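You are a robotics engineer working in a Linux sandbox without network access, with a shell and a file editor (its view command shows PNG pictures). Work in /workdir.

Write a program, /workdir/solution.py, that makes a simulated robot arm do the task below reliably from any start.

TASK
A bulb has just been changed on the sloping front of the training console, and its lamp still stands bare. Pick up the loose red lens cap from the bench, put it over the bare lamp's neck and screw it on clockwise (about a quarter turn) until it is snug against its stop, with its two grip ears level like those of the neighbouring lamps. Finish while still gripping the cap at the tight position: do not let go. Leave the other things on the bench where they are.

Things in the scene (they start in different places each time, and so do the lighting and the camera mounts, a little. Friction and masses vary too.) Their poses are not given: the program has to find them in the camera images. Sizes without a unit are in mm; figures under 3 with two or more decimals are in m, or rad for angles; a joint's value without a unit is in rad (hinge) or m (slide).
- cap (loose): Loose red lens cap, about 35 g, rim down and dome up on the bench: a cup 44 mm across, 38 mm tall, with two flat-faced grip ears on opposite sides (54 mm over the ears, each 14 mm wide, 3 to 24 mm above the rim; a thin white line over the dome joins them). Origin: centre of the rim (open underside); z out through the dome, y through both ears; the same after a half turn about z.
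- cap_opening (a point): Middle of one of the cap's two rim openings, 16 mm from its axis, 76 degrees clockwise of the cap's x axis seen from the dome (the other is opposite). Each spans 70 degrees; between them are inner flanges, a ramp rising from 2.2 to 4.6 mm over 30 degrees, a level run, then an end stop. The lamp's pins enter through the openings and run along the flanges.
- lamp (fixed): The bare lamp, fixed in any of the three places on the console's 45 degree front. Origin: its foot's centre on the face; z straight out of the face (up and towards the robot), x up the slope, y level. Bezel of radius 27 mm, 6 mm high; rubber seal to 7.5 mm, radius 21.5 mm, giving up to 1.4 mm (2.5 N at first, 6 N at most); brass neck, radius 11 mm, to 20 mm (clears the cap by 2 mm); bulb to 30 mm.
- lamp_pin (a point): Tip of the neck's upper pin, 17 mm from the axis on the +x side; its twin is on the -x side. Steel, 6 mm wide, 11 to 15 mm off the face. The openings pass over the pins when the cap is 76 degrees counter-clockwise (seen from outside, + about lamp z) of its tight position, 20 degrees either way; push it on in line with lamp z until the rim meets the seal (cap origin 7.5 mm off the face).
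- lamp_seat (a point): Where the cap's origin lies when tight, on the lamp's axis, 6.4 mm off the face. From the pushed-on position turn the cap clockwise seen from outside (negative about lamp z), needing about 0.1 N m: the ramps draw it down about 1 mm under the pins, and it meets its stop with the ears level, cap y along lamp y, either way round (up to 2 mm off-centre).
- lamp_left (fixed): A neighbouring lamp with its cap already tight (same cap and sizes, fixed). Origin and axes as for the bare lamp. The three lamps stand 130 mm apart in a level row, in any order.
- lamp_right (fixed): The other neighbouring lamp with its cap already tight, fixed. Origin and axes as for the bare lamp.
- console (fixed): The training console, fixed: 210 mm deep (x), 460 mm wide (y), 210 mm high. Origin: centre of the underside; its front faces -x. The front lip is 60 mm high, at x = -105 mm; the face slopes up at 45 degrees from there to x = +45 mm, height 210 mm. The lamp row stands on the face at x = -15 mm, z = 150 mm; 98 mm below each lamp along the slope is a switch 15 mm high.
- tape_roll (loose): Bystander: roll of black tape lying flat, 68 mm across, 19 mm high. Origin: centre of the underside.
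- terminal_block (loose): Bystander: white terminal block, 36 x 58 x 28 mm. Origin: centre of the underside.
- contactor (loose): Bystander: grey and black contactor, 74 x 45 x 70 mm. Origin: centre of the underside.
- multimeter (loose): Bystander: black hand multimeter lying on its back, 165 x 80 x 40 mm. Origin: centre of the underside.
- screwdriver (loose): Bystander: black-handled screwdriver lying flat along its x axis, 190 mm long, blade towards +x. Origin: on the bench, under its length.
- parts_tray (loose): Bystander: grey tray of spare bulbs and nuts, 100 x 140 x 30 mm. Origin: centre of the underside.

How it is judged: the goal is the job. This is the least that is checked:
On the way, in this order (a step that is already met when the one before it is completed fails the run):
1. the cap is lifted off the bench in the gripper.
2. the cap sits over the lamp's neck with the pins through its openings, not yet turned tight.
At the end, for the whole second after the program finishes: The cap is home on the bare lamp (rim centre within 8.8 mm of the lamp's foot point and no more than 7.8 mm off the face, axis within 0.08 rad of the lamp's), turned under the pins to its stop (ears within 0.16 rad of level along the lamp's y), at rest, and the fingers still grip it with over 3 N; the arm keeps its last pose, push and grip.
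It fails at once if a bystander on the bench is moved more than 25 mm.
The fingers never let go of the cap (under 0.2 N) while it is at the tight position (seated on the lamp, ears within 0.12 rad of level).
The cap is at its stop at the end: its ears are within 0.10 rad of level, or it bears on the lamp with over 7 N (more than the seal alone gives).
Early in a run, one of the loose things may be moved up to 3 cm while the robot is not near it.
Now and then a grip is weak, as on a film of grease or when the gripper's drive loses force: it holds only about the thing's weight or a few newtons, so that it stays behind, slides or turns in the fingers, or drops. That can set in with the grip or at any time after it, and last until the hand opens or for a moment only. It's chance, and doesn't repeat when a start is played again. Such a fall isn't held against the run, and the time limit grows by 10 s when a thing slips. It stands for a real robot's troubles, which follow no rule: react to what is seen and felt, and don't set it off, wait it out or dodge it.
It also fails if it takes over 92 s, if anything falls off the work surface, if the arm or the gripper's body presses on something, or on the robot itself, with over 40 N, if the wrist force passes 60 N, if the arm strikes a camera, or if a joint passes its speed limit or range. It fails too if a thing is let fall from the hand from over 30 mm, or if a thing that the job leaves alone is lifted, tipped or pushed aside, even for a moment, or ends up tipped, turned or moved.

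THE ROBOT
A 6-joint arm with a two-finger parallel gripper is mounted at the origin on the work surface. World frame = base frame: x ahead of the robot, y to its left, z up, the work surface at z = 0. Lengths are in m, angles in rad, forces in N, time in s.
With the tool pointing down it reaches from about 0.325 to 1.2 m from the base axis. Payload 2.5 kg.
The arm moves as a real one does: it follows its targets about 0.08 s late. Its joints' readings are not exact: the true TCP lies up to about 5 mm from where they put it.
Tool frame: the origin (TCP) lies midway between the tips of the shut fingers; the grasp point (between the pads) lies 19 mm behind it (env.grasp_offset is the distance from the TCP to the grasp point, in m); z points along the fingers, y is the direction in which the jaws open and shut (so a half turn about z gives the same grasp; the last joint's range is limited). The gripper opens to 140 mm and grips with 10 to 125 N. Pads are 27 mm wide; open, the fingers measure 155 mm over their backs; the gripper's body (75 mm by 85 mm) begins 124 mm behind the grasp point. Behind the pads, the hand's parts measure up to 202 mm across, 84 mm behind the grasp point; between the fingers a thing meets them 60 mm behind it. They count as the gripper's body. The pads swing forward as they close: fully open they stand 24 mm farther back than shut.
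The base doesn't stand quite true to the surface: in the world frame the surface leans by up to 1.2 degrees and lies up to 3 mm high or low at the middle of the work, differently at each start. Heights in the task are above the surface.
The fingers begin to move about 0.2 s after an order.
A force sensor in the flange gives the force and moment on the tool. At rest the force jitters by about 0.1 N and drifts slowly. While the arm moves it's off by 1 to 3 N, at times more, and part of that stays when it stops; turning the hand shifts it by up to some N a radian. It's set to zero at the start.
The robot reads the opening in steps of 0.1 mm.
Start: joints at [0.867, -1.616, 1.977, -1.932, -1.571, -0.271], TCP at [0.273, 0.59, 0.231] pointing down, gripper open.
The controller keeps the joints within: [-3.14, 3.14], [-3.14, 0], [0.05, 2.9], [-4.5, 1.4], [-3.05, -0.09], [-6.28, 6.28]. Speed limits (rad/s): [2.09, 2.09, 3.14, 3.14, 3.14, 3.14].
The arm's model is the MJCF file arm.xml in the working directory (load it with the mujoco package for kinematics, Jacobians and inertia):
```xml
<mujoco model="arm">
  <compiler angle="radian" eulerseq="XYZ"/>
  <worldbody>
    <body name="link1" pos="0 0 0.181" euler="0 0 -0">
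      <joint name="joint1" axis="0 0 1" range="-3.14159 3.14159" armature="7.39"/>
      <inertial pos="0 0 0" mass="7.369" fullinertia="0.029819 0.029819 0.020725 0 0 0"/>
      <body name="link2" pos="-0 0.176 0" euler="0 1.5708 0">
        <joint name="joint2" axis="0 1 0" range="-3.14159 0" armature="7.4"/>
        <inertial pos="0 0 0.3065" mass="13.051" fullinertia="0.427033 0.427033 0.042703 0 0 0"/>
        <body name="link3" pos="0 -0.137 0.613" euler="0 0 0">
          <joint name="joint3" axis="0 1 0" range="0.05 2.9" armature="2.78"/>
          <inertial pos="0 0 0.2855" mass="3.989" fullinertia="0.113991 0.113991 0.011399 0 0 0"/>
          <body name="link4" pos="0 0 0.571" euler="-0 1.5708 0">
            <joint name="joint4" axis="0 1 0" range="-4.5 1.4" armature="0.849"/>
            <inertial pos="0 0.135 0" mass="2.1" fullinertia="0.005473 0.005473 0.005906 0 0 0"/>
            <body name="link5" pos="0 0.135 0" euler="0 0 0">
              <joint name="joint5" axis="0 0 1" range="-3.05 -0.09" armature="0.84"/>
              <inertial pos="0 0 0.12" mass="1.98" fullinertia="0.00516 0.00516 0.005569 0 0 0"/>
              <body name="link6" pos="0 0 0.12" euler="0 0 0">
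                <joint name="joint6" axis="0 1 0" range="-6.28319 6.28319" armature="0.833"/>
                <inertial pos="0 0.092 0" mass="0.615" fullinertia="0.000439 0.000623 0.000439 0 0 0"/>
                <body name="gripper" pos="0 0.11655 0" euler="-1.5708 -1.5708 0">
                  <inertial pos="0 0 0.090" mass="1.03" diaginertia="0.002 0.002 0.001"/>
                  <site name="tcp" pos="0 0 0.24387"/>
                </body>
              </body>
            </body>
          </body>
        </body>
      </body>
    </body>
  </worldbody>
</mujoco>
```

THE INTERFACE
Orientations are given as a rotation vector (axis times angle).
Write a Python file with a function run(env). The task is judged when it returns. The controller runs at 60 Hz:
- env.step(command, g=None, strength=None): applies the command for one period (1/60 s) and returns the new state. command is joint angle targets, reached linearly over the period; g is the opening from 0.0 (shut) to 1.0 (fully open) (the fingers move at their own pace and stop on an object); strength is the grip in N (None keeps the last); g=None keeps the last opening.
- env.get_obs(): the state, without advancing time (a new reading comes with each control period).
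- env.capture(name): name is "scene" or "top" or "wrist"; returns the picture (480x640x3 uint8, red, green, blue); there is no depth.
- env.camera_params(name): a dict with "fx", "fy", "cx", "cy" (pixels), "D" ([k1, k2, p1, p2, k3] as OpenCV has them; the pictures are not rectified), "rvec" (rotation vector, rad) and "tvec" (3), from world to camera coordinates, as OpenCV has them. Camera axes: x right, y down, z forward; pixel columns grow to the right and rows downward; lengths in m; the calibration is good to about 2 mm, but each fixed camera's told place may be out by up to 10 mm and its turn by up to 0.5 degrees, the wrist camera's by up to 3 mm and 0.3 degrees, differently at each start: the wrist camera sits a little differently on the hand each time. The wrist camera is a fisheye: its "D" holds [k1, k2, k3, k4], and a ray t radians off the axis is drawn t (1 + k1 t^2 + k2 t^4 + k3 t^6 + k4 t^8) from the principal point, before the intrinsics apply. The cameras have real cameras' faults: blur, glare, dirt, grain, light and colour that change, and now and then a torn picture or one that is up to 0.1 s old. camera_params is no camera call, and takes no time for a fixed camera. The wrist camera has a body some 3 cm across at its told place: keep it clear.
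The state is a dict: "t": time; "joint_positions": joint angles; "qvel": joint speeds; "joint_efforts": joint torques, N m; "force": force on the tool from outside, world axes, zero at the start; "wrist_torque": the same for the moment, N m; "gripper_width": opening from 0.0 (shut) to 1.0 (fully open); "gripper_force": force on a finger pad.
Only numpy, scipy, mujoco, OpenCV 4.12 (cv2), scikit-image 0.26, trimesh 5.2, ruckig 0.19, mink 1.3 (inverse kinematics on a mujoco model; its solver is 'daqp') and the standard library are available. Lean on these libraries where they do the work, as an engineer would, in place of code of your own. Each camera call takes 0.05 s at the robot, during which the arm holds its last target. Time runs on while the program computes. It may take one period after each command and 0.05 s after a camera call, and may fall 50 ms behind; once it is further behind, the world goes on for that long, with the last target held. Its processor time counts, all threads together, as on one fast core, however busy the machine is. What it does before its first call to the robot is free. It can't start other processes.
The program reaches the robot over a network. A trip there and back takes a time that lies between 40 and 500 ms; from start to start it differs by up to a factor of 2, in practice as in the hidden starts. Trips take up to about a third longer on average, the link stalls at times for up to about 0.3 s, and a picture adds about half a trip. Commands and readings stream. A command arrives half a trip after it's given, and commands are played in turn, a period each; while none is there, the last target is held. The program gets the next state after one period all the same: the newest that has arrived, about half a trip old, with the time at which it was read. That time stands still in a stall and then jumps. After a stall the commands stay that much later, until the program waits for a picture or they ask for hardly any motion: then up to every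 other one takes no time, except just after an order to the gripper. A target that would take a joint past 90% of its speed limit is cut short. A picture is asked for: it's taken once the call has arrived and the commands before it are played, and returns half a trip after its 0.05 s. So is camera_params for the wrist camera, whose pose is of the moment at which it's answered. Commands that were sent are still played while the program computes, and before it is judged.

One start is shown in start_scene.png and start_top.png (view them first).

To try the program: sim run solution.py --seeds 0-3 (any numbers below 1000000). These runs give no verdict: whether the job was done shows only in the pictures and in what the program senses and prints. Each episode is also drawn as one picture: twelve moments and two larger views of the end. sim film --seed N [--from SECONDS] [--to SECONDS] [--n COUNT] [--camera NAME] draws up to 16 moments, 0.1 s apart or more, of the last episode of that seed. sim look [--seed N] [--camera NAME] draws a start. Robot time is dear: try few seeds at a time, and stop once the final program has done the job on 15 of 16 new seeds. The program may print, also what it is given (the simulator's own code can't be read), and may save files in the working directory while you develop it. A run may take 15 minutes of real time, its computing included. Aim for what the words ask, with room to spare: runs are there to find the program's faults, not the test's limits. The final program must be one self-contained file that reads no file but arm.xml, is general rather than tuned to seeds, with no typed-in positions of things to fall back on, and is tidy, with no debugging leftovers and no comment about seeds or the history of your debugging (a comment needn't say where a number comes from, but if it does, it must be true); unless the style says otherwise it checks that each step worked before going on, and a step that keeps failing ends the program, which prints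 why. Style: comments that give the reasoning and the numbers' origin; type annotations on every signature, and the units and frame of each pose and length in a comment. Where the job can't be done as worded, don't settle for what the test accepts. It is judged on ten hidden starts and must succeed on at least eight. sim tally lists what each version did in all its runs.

View /workdir/start_scene.png

View /workdir/start_top.png

```bash
cd /workdir; ls -la; sim --help; sim run --help; sim look --help; sim film --help; nproc; python -V
```

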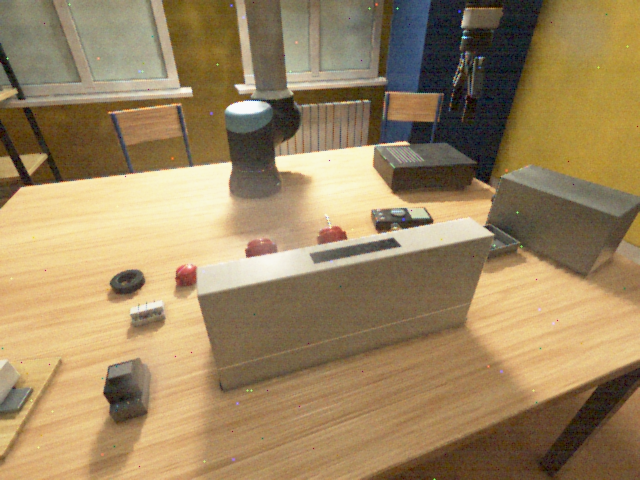

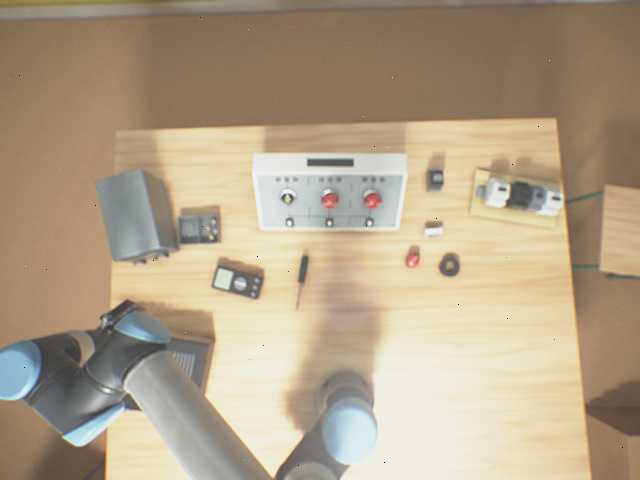

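```text
total 904
drwxr-xr-x  3 agent agent   4096 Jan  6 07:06 .
drwxr-xr-x 23 root  root    4096 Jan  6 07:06 ..
-rw-r--r--  1 agent agent   1916 Jan  1  1970 arm.xml
drwxr-xr-x  2 agent agent   4096 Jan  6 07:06 pics
-rw-r--r--  1 agent agent 495797 Jan  1  1970 start_scene.png
-rw-r--r--  1 agent agent 408052 Jan  1  1970 start_top.png
usage: sim [-h] {run,look,film,tally} ...

positional arguments:
  {run,look,film,tally}

options:
  -h, --help            show this help message and exit
usage: sim run [-h] [--seeds SEEDS] [--film] program

positional arguments:
  program

options:
  -h, --help     show this help message and exit
  --seeds SEEDS
  --film
usage: sim look [-h] [--seed SEED] [--camera CAMERA]

options:
  -h, --help       show this help message and exit
  --seed SEED
  --camera CAMERA
usage: sim film [-h] [--seed SEED] [--from START] [--to STOP] [--n N]
                [--camera CAMERA]

options:
  -h, --help       show this help message and exit
  --seed SEED
  --from START
  --to STOP
  --n N
  --camera CAMERA
4
Python 3.13.15
```

```bash
cd /workdir; for s in 1 2 3 4 5 6; do sim look --seed $s --camera top; done; sim look --seed 1 --camera wrist; sim look --seed 1; ls pics
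```

```text
picture: /workdir/pics/look_1.png
picture: /workdir/pics/look_2.png
picture: /workdir/pics/look_3.png
picture: /workdir/pics/look_4.png
picture: /workdir/pics/look_5.png
picture: /workdir/pics/look_6.png
picture: /workdir/pics/look_7.png
picture: /workdir/pics/look_8.png
look_1.png
look_2.png
look_3.png
look_4.png
look_5.png
look_6.png
look_7.png
look_8.png
```

```bash
cd /workdir; python -c "
import cv2,numpy as np
im=[cv2.imread(f'pics/look_{i}.png') for i in range(1,9)]
print([i.shape for i in im])
cv2.imwrite('m.png',np.vstack([np.hstack(im[0:3]),np.hstack(im[3:6])]))
"
```

View /workdir/m.png

View /workdir/pics/look_7.png

View /workdir/pics/look_8.png

```text
[(480, 640, 3), (480, 640, 3), (480, 640, 3), (480, 640, 3), (480, 640, 3), (480, 640, 3), (480, 640, 3), (480, 640, 3)]
```

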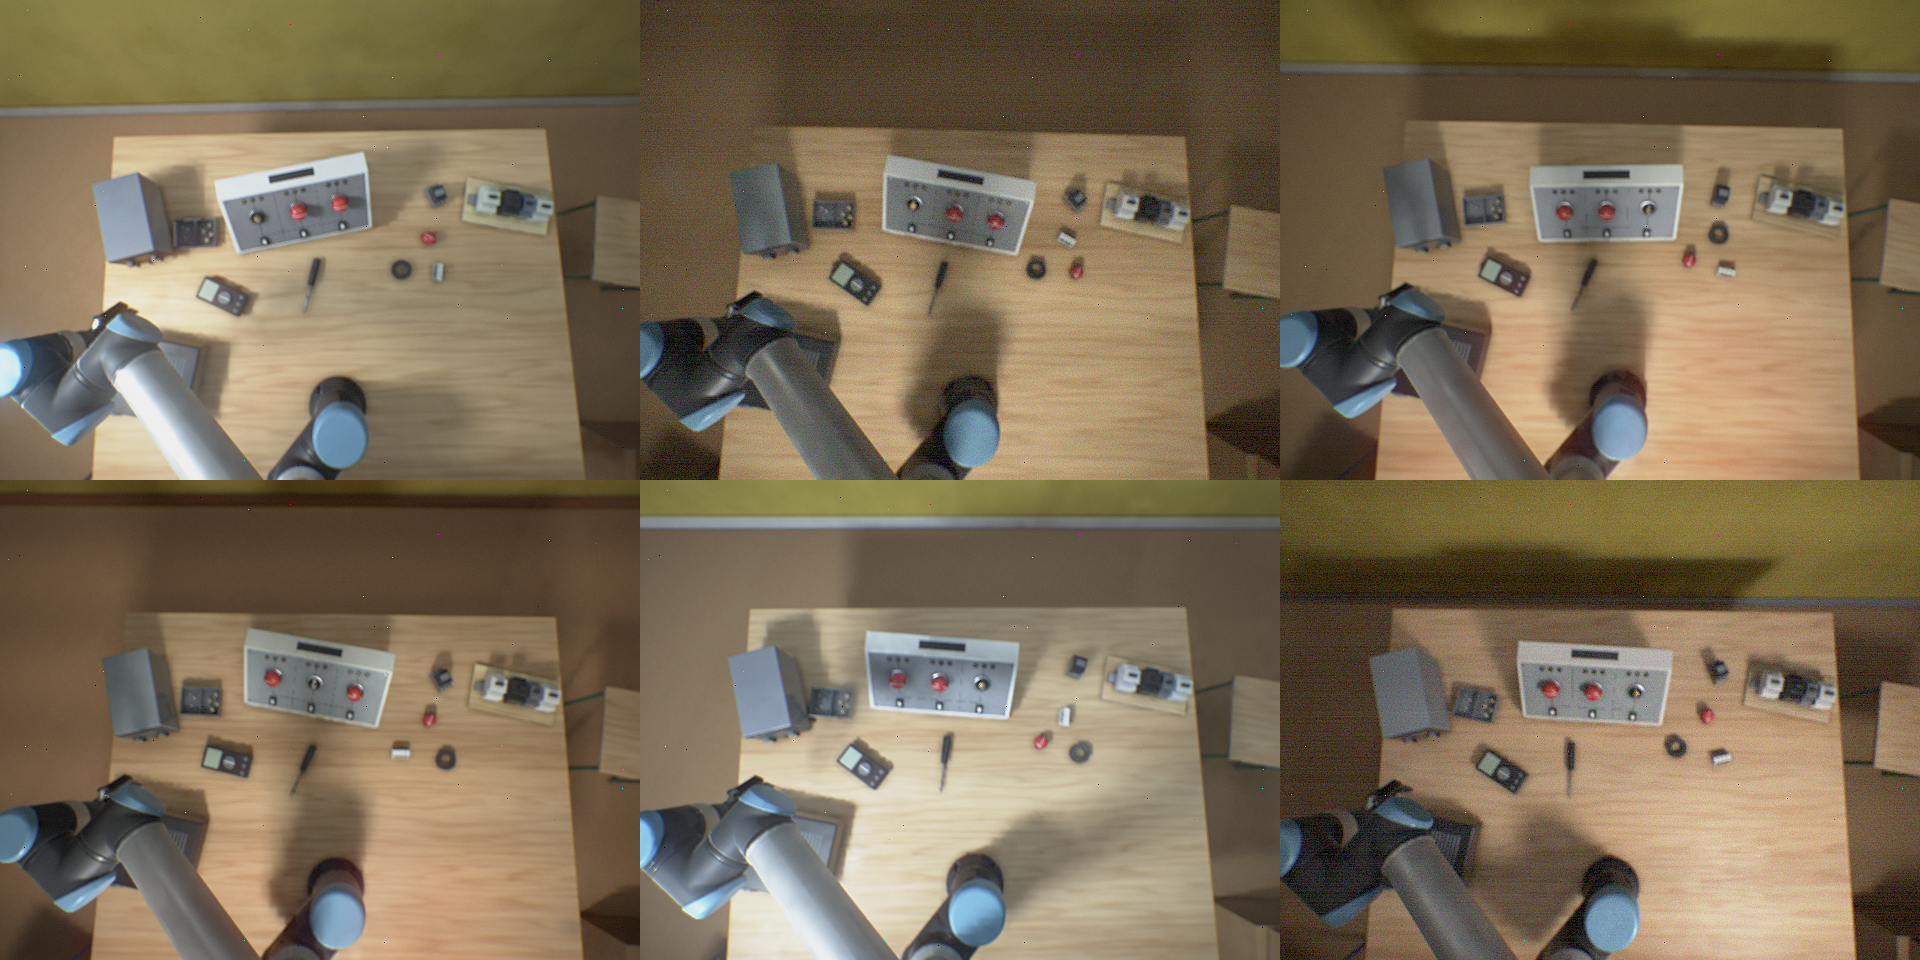

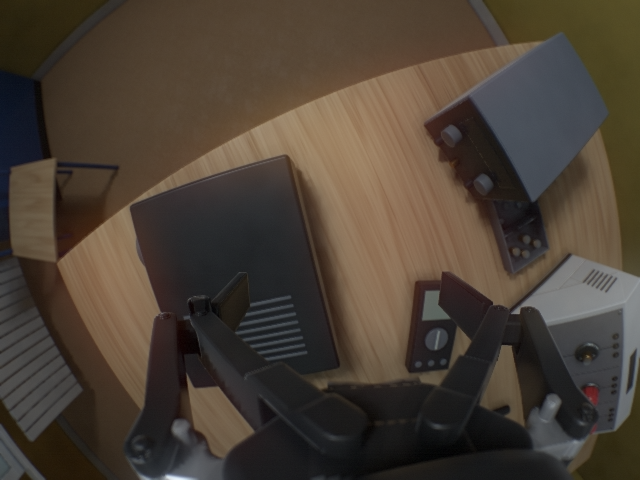

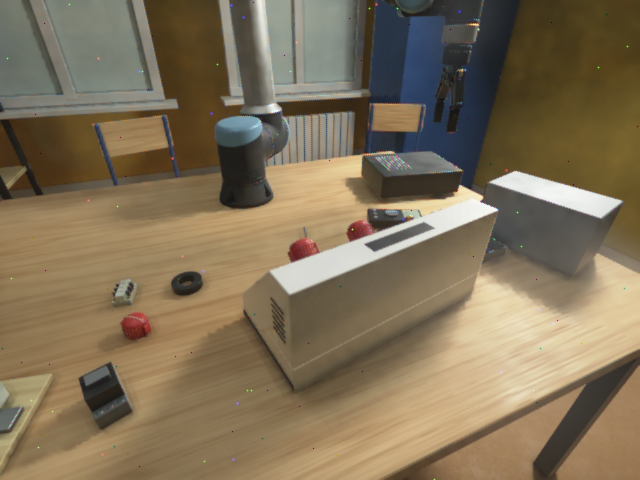

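```bash
cd /workdir; mkdir -p d; cat > probe.py <<'E'
import numpy as np, mujoco, cv2, pickle
from scipy.spatial.transform import Rotation as R
np.set_printoptions(precision=4,suppress=True)
def run(env):
    m=mujoco.MjModel.from_xml_path('arm.xml'); d=mujoco.MjData(m)
    o=env.get_obs(); print(o, env.grasp_offset, [a for a in dir(env) if a[0]!='_'])
    d.qpos[:]=o['joint_positions']; mujoco.mj_kinematics(m,d)
    p=d.site_xpos[0]; Rt=d.site_xmat[0].reshape(3,3); print(p,Rt)
    out={}
    for n in ['top','scene','wrist']:
        c=env.camera_params(n); print(n,c); Rc=R.from_rotvec(c['rvec']).as_matrix(); pc=-Rc.T@np.array(c['tvec']); print(pc, Rc.T)
        out[n]=(c,env.capture(n)); print(env.get_obs()['t'])
    print('in tool',Rt.T@(pc-p),Rt.T@Rc.T)
    q=np.array(o['joint_positions'])
    for i in range(150):
        o=env.step(q,g=0.0,strength=30)
        if i%6==0: print(round(o['t'],3),o['gripper_width'],o['gripper_force'],np.array(o['force']))
    out['shut']=env.capture('wrist')
    pickle.dump(out,open('d/p0.pkl','wb'))
E
sim run probe.py --seeds 1
```

```text
seed 1: ran (5.75 s)
  peaks (forces smoothed over 0.04 s; joint_speed as a share of its limit): {'wrist_N': 0.33, 'joint_speed': 0.0}
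  printed:
    {'t': 0.0, 'joint_positions': array([ 0.867 , -1.6163,  1.9774, -1.9319, -1.5708, -0.271 ]), 'qvel': array([-0.0003,  0.    , -0.0006, -0.    ,  0.0011,  0.0014]), 'joint_efforts': array([ -0.8613, -39.1506, -44.9329,  -4.3294,  -0.0014,   0.0231]), 'force': array([0., 0., 0.]), 'wrist_torque': array([0.0142, 0.0095, 0.0053]), 'gripper_force': 0.0, 'gripper_width': 1.0003285714285715} 0.0188 ['IKError', 'camera_params', 'capture', 'get_obs', 'grasp_offset', 'step']
    [0.2726 0.5901 0.2312] [[ 0.4194  0.9078  0.    ]
     [ 0.9078 -0.4194 -0.    ]
     [-0.      0.     -1.    ]]
    top {'fx': 366.18, 'fy': 366.23, 'cx': 321.49, 'cy': 235.12, 'D': array([-0.033 ,  0.0374,  0.0003, -0.0001, -0.013 ]), 'rvec': array([ 2.134 , -2.1777,  0.1297]), 'tvec': array([0.066 , 0.5568, 1.2148])}
    [0.4039 0.0519 1.2745] [[-0.02   -0.9922  0.1234]
     [-0.9998  0.0204  0.0022]
     [-0.0047 -0.1233 -0.9924]]
    0.3
    scene {'fx': 332.17777777777775, 'fy': 332.17777777777775, 'cx': 319.5, 'cy': 239.5, 'D': array([ 0.001 , -0.0002,  0.    ,  0.    ,  0.    ]), 'rvec': array([ 1.8171,  1.2145, -0.6884]), 'tvec': array([-0.2619, -0.1528,  1.1979])}
    [ 1.1234 -0.1849  0.4803] [[ 0.3839  0.4719 -0.7937]
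     [ 0.9234 -0.1936  0.3315]
     [ 0.0028 -0.8601 -0.5101]]
    0.725
    wrist {'fx': 299.90000000000003, 'fy': 299.96, 'cx': 322.62, 'cy': 251.208, 'D': array([-0.0225,  0.001 , -0.0017, -0.    ]), 'rvec': array([-2.8679,  0.6289,  0.0666]), 'tvec': array([0.0174, 0.61  , 0.5956])}
    [0.2859 0.6618 0.4555] [[ 0.9082 -0.4093 -0.0874]
     [-0.4185 -0.8883 -0.189 ]
     [-0.0003  0.2082 -0.9781]]
    1.3917
    in tool [ 0.0706 -0.018  -0.2243] [[ 0.001  -0.9781 -0.2082]
     [ 1.      0.001  -0.    ]
     [ 0.0003 -0.2082  0.9781]]
    1.408 1.0003285714285715 0.0 [-0.0248  0.0715  0.0222]
    1.508 1.0003285714285715 0.0 [-0.0199  0.0715  0.2137]
    1.608 1.0003285714285715 0.0 [-0.0708 -0.065  -0.0761]
    1.708 1.0003285714285715 0.0 [ 0.0316  0.0333 -0.0816]
    1.808 1.0003285714285715 0.0 [ 0.0335  0.1237 -0.0016]
    1.908 0.9143571428571429 0.0 [ 0.1813  0.0429 -0.1758]
    2.008 0.7365857142857143 0.0 [ 0.2188 -0.0883 -0.4877]
    2.108 0.5573571428571428 0.0 [-0.0303  0.2742 -0.2613]
    2.2 0.3941571428571428 0.0 [ 0.046  -0.0492  0.0358]
    2.308 0.20035714285714282 0.0 [0.0649 0.1474 0.1538]
    2.4 0.037157142857142854 0.0 [-0.1814 -0.0167  0.2605]
    2.508 0.0 0.0 [-0.1052  0.176   0.0956]
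    2.608 0.0 0.0 [-0.0441  0.2209  0.0623]
    2.717 0.0 0.0 [0.0042 0.1186 0.1041]
    2.808 0.0 0.0 [0.0318 0.0838 0.1902]
    2.908 0.0 0.0 [-0.0428 -0.0245  0.1274]
    3.008 0.0 0.0 [-0.0386  0.1321  0.1351]
    3.108 0.0 0.0 [-0.0302  0.0985 -0.0344]
    3.208 0.0 0.0 [ 0.1875  0.0833 -0.1827]
    3.317 0.0 0.0 [-0.0574  0.1977  0.0967]
    3.408 0.0 0.0 [ 0.0787 -0.0111  0.1751]
    3.508 0.0 0.0 [-0.1633  0.182   0.0161]
    3.608 0.0 0.0 [-0.0929  0.1888  0.1553]
    3.708 0.0 0.0 [ 0.0892  0.187  -0.0894]
    3.808 0.0 0.0 [-0.2075  0.125  -0.0216]
seed 1 drawn, picture: /workdir/pics/film_1_1.png
1 run
```

```bash
cd /workdir; cat > base.py <<'E'
import numpy as np, mujoco, cv2, pickle, mink, ruckig, itertools
from scipy.spatial.transform import Rotation as R
np.set_printoptions(precision=4,suppress=True,linewidth=150)
DT=1/60
def pose(Rm,p):
    T=np.eye(4);T[:3,:3]=Rm;T[:3,3]=p;return T
def tr(x,y,z): return pose(np.eye(3),[x,y,z])
def rot(a,t): return pose(R.from_euler(a,t).as_matrix(),[0,0,0])
inv=np.linalg.inv
def campose(c): return inv(pose(R.from_rotvec(c['rvec']).as_matrix(),c['tvec']))
def Kof(c): return np.array([[c['fx'],0,c['cx']],[0,c['fy'],c['cy']],[0,0,1.]])
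def redness(im):
    f=cv2.GaussianBlur(cv2.medianBlur(im,3).astype(np.float32),(0,0),0.8)
    r,g,b=f[...,0],f[...,1],f[...,2]
    return (r-2*g+np.minimum(b,g+0.15*r))/(r+g+b+30)
class Arm:
    def __init__(s,env):
        s.env=env; s.m=mujoco.MjModel.from_xml_path('arm.xml'); s.c=mink.Configuration(s.m)
        s.task=mink.FrameTask('tcp','site',1.0,1.0)
        s.o=env.get_obs(); s.q=np.array(s.o['joint_positions']); s.T=s.fk(s.q); s.log=[]
    def fk(s,q):
        s.c.update(q); return s.c.get_transform_frame_to_world('tcp','site').as_matrix()
    def ik(s,T,q):
        s.c.update(q); s.task.set_target(mink.SE3.from_matrix(T))
        for i in range(10):
            v=mink.solve_ik(s.c,[s.task],1.0,'daqp',damping=1e-8); s.c.integrate_inplace(v,1.0)
            if abs(v).max()<1e-4: break
        return s.c.q.copy()
    def step(s,T=None,**k):
        if T is not None: s.q=s.ik(T,s.q); s.T=T
        s.o=s.env.step(s.q,**k); s.log.append((s.T,s.q,s.o))
    def wait(s,t,**k):
        for i in range(int(t/DT)): s.step(**k)
    def move(s,T,v=0.4,w=1.2):
        A=s.T; rv=R.from_matrix(A[:3,:3].T@T[:3,:3]).as_rotvec(); dp=T[:3,3]-A[:3,3]
        D=max(np.linalg.norm(dp)/v,np.linalg.norm(rv)/w,0.05)
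        i=ruckig.InputParameter(1); i.current_position=[0];i.target_position=[D];i.max_velocity=[1];i.max_acceleration=[3];i.max_jerk=[20]
        t=ruckig.Trajectory(1); ruckig.Ruckig(1).calculate(i,t)
        for k in range(1,int(t.duration/DT)+2):
            u=t.at_time(min(k*DT,t.duration))[0][0]/D
            s.step(pose(A[:3,:3]@R.from_rotvec(rv*u).as_matrix(),A[:3,3]+u*dp))
E
cat > probe.py <<'E'
exec(open('base.py').read())
import time
def run(env):
    a=Arm(env); out={'views':[]}
    top=env.capture('top'); ct=env.camera_params('top'); cw=env.camera_params('wrist')
    out.update(top=top,ct=ct,cw=cw,q0=a.q,scene=env.capture('scene'),cs=env.camera_params('scene'))
    X=inv(a.T)@campose(cw)
    n,lab,st,ce=cv2.connectedComponentsWithStats((redness(top)>0.17).astype(np.uint8))
    ce=ce[1:][st[1:,4]>50]; print(st[1:][st[1:,4]>20])
    C=campose(ct); u=cv2.undistortPoints(ce[:,None],Kof(ct),ct['D'])[:,0]; ray=np.c_[u,np.ones(len(u))]@C[:3,:3].T
    at=lambda z: C[:3,3]+ray*((z-C[2,3])/ray[:,2])[:,None]
    P=at(0.168); print(P)
    k=np.argmin(P[:,1]); cap=at(0.02)[k]; L=np.delete(P,k,0); L=L[np.argsort(L[:,1])]
    y=(L[1]-L[0]); print(np.linalg.norm(y)); yaw=np.arctan2(-y[0],y[1]); print(yaw,cap)
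    F=pose(np.eye(3),L.mean(0))@rot('z',yaw)@rot('y',-np.pi/4)@tr(0,0,-0.025)
    if np.linalg.norm(y)<0.2:
        g=cv2.GaussianBlur(top.mean(2),(0,0),1.5); sc=[]
        for sg in (-1,1):
            p=(F@[0,sg*0.13,0,1])[:3]
            pts=np.array([(F@[x,sg*0.23,0,1])[:3] for x in np.linspace(-0.05,0.05,10)])
            uv=cv2.projectPoints(pts,ct['rvec'],ct['tvec'],Kof(ct),ct['D'])[0][:,0].astype(int)
            c=top[uv[:,1],uv[:,0]].mean(0); sc.append((c[0]-c[2])/c.sum())
        sg=(-1,1)[int(np.argmin(sc))]; print(sc); F=F@tr(0,sg*0.195,0)
    out.update(F=F,cap=cap)
    def shot(name):
        a.wait(0.35); im=env.capture('wrist'); c=env.camera_params('wrist'); a.step(); 
        out['views'].append(dict(name=name,im=im,c=c,q=np.array(a.o['joint_positions']),T=a.T,w=a.o['gripper_width']))
        E=inv(X)@inv(a.fk(a.o['joint_positions']))@campose(c)
        print(name,round(a.o['t'],2),E[:3,3]*1e3,R.from_matrix(E[:3,:3]).as_rotvec()*1e3,(a.o['joint_positions']-a.q)*1e3,a.o['force'],a.o['wrist_torque'],a.q)
    fl=rot('x',np.pi)
    a.move(tr(0,0,0.08)@a.T)
    a.move(F@tr(0,0,0.16)@fl); shot('far')
    a.move(F@tr(0,0,0.06)@fl); shot('n0')
    a.move(F@tr(0,0,0.06)@rot('z',1.326)@fl); shot('n76')
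    a.move(F@tr(0,0,0.03)@rot('z',1.326)@fl,v=0.1); shot('c76')
    a.move(F@tr(0,0,0.06)@rot('z',-1.326)@fl); shot('n-76')
    a.move(F@tr(0,0,0.16)@fl)
    G=pose(np.eye(3),[cap[0],cap[1],0])
    a.move(G@tr(0,0,0.25)@fl); a.step(g=0.55)
    a.move(G@tr(0,0,0.12)@fl); shot('cap12')
    a.move(G@tr(0,0,0.06)@fl); shot('cap6')
    a.move(G@tr(0,0,0.06)@rot('z',-1.5)@fl); shot('cap6r')
    out['log']=a.log
    pickle.dump(out,open(f'd/s{int(time.time()*10)%1000000}.pkl','wb'))
E
python - <<'E'
s=open('/workdir/probe.py').read().replace("exec(open('base.py').read())",open('/workdir/base.py').read())
open('/workdir/probe1.py','w').write(s)
E
sim run probe1.py --seeds 1-2; ls -t d
```

```text
seed 1: ran (25.72 s)
  peaks (forces smoothed over 0.04 s; joint_speed as a share of its limit): {'wrist_N': 2.1, 'joint_speed': 0.57}
  printed:
    [[332 196  16  16 158]
     [291 204  16  12 129]
     [422 233  13  11 103]]
    [[ 0.641  -0.0022  0.168 ]
     [ 0.6208  0.1248  0.168 ]
     [ 0.526  -0.2708  0.168 ]]
    0.12865496443538368
    0.157076483084143 [ 0.5424 -0.314   0.02  ]
    [np.float64(0.10881294964028776), np.float64(-0.033349925335988066)]
    far 4.27 [-0.0024  0.0002  0.0032] [-0.0052 -0.0013 -0.006 ] [-0.0051  0.0022 -0.0031 -0.0051  0.005   0.004 ] [-4.5122  0.0334 -2.4632] [-0.2417  1.6471  0.0015] [ 0.0953 -2.1079  2.6087 -2.856  -1.5271 -0.0437]
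    n0 6.06 [-0.0045 -0.0028  0.0043] [-0.0069 -0.0009 -0.01  ] [-0.0098 -0.005   0.0031 -0.0054  0.0136  0.0046] [-5.0311 -0.6857 -1.8332] [-0.2312  1.6298 -0.0129] [ 0.108  -1.7839  2.6035 -3.1752 -1.5361 -0.0347]
    n76 8.71 [-0.0076 -0.002   0.0054] [ 0.0018 -0.0124  0.0114] [ 0.0012 -0.0059 -0.0131  0.0074 -0.0102 -0.0107] [-1.7015  0.2936  1.3295] [-0.2289  1.6189  0.0293] [ 0.108  -1.7839  2.6035 -3.1752 -1.5361 -1.3607]
    c76 10.57 [-0.0004 -0.0025  0.0032] [-0.0071  0.0048 -0.0016] [-0.0013 -0.0015 -0.0011  0.0033  0.0087  0.0035] [-2.3388  0.6092  1.4719] [-0.2418  1.6234  0.0209] [ 0.1108 -1.6886  2.5911 -3.2582 -1.5381 -1.3587]
    n-76 14.32 [ 0.003  -0.0061  0.0044] [-0.0028 -0.0037  0.0067] [ 0.0104 -0.0018 -0.0057 -0.0004 -0.0031  0.002 ] [-6.1934  3.5538 -3.4353] [-0.1664  1.6932 -0.08  ] [ 0.108  -1.7839  2.6035 -3.1752 -1.5361  1.2913]
    cap12 19.71 [-0.0015 -0.002   0.004 ] [ 0.0003 -0.003   0.009 ] [-0.0004 -0.     -0.0041  0.0034 -0.0025 -0.0079] [-3.7458 -0.5892  0.2651] [ 0.0412  0.0178 -0.0375] [-0.8061 -1.5629  2.1442 -2.1521 -1.5708 -0.8061]
    cap6 21.4 [0.0013 0.0008 0.0025] [-0.0045 -0.0071  0.0125] [ 0.0051  0.004  -0.0021 -0.0085 -0.0014 -0.0064] [-3.8069 -0.3977  0.4205] [ 0.0202  0.0416 -0.0018] [-0.8061 -1.4915  2.2002 -2.2795 -1.5708 -0.8061]
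    cap6r 24.18 [-0.001  -0.0048  0.0029] [-0.0046 -0.0121  0.0029] [ 0.0027 -0.0046  0.0021  0.0016 -0.004  -0.0005] [-5.2585  4.6167  0.4445] [ 0.061   0.0327 -0.0956] [-0.8061 -1.4915  2.2002 -2.2795 -1.5708  0.6939]
seed 2: ran (29.1 s)
  peaks (forces smoothed over 0.04 s; joint_speed as a share of its limit): {'wrist_N': 2.15, 'joint_speed': 0.66}
  printed:
    [[306 207  15  10  97]
     [349 215  14  10  86]
     [431 266  11  12  77]]
    [[ 0.6228  0.0628  0.168 ]
     [ 0.601  -0.0688  0.168 ]
     [ 0.4454 -0.3135  0.168 ]]
    0.13341349321459317
    -0.1640363009699731 [ 0.4523 -0.3615  0.02  ]
    [np.float64(0.16685144124168516), np.float64(0.0006317119393556628)]
    far 5.25 [-0.0115  0.0019  0.0107] [-0.0243 -0.008  -0.014 ] [-0.0101 -0.0087 -0.0001 -0.0037 -0.0055  0.0018] [-1.2637 -0.438   0.124 ] [0.2673 1.6403 0.0086] [ 0.2246 -1.9328  2.5224 -2.907  -1.842   0.2818]
    n0 7.35 [-0.006   0.0013  0.0077] [-0.0189 -0.0088  0.0008] [-0.0002  0.0021 -0.0048 -0.0038 -0.0088 -0.0041] [-2.1564 -0.707  -0.125 ] [0.3103 1.6647 0.0013] [ 0.1586 -1.6815  2.5216 -3.1698 -1.7969  0.2321]
    n76 10.34 [-0.002  -0.0009  0.0046] [-0.0135  0.0035  0.0046] [ 0.0009  0.0085  0.0027 -0.013  -0.0026 -0.0036] [-1.1059 -0.1651  1.1371] [0.2708 1.6352 0.0251] [ 0.1586 -1.6815  2.5216 -3.1698 -1.7969 -1.0939]
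    c76 12.5 [-0.003   0.0007  0.0065] [-0.0123  0.0112  0.0048] [ 0.0041  0.003  -0.002   0.0052 -0.0025  0.0018] [-0.7693 -0.3887  0.5941] [0.2567 1.6384 0.0128] [ 0.1425 -1.6042  2.5121 -3.2402 -1.7858 -1.1058]
    n-76 16.57 [-0.0135 -0.0046  0.0085] [-0.0217 -0.0127  0.0107] [ 0.0089 -0.0012  0.0101 -0.0039 -0.0101 -0.0058] [-2.4142  0.5407 -1.013 ] [0.2839 1.6444 0.0034] [ 0.1586 -1.6815  2.5216 -3.1698 -1.7969  1.5581]
    cap12 22.32 [ 0.002  -0.0001  0.0092] [-0.0054 -0.0058  0.0128] [ 0.0121 -0.0087  0.0026  0.0027 -0.0116 -0.0033] [-1.095  -1.0581  0.4369] [ 0.0372 -0.0011 -0.0221] [-0.9795 -1.646   2.2238 -2.1485 -1.5708 -0.9795]
    cap6 24.32 [-0.0047 -0.0015  0.0104] [-0.015  -0.0005 -0.0014] [ 0.0021 -0.0063 -0.0002 -0.0004 -0.0024  0.0017] [-1.5743 -0.8266  0.467 ] [ 0.0324 -0.016  -0.0247] [-0.9795 -1.5701  2.2833 -2.284  -1.5708 -0.9795]
    cap6r 27.43 [-0.0054  0.0023  0.0093] [-0.0159 -0.0021 -0.0088] [-0.0007  0.0031 -0.0064 -0.0002 -0.0024  0.0057] [-2.6698 -0.0133 -0.1245] [ 0.0426 -0.0136 -0.0006] [-0.9795 -1.5701  2.2833 -2.284  -1.5708  0.5205]
seed 1 drawn, picture: /workdir/pics/film_3_1.png
seed 2 drawn, picture: /workdir/pics/film_3_2.png
2 run
s193634.pkl
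s193628.pkl
p0.pkl
```

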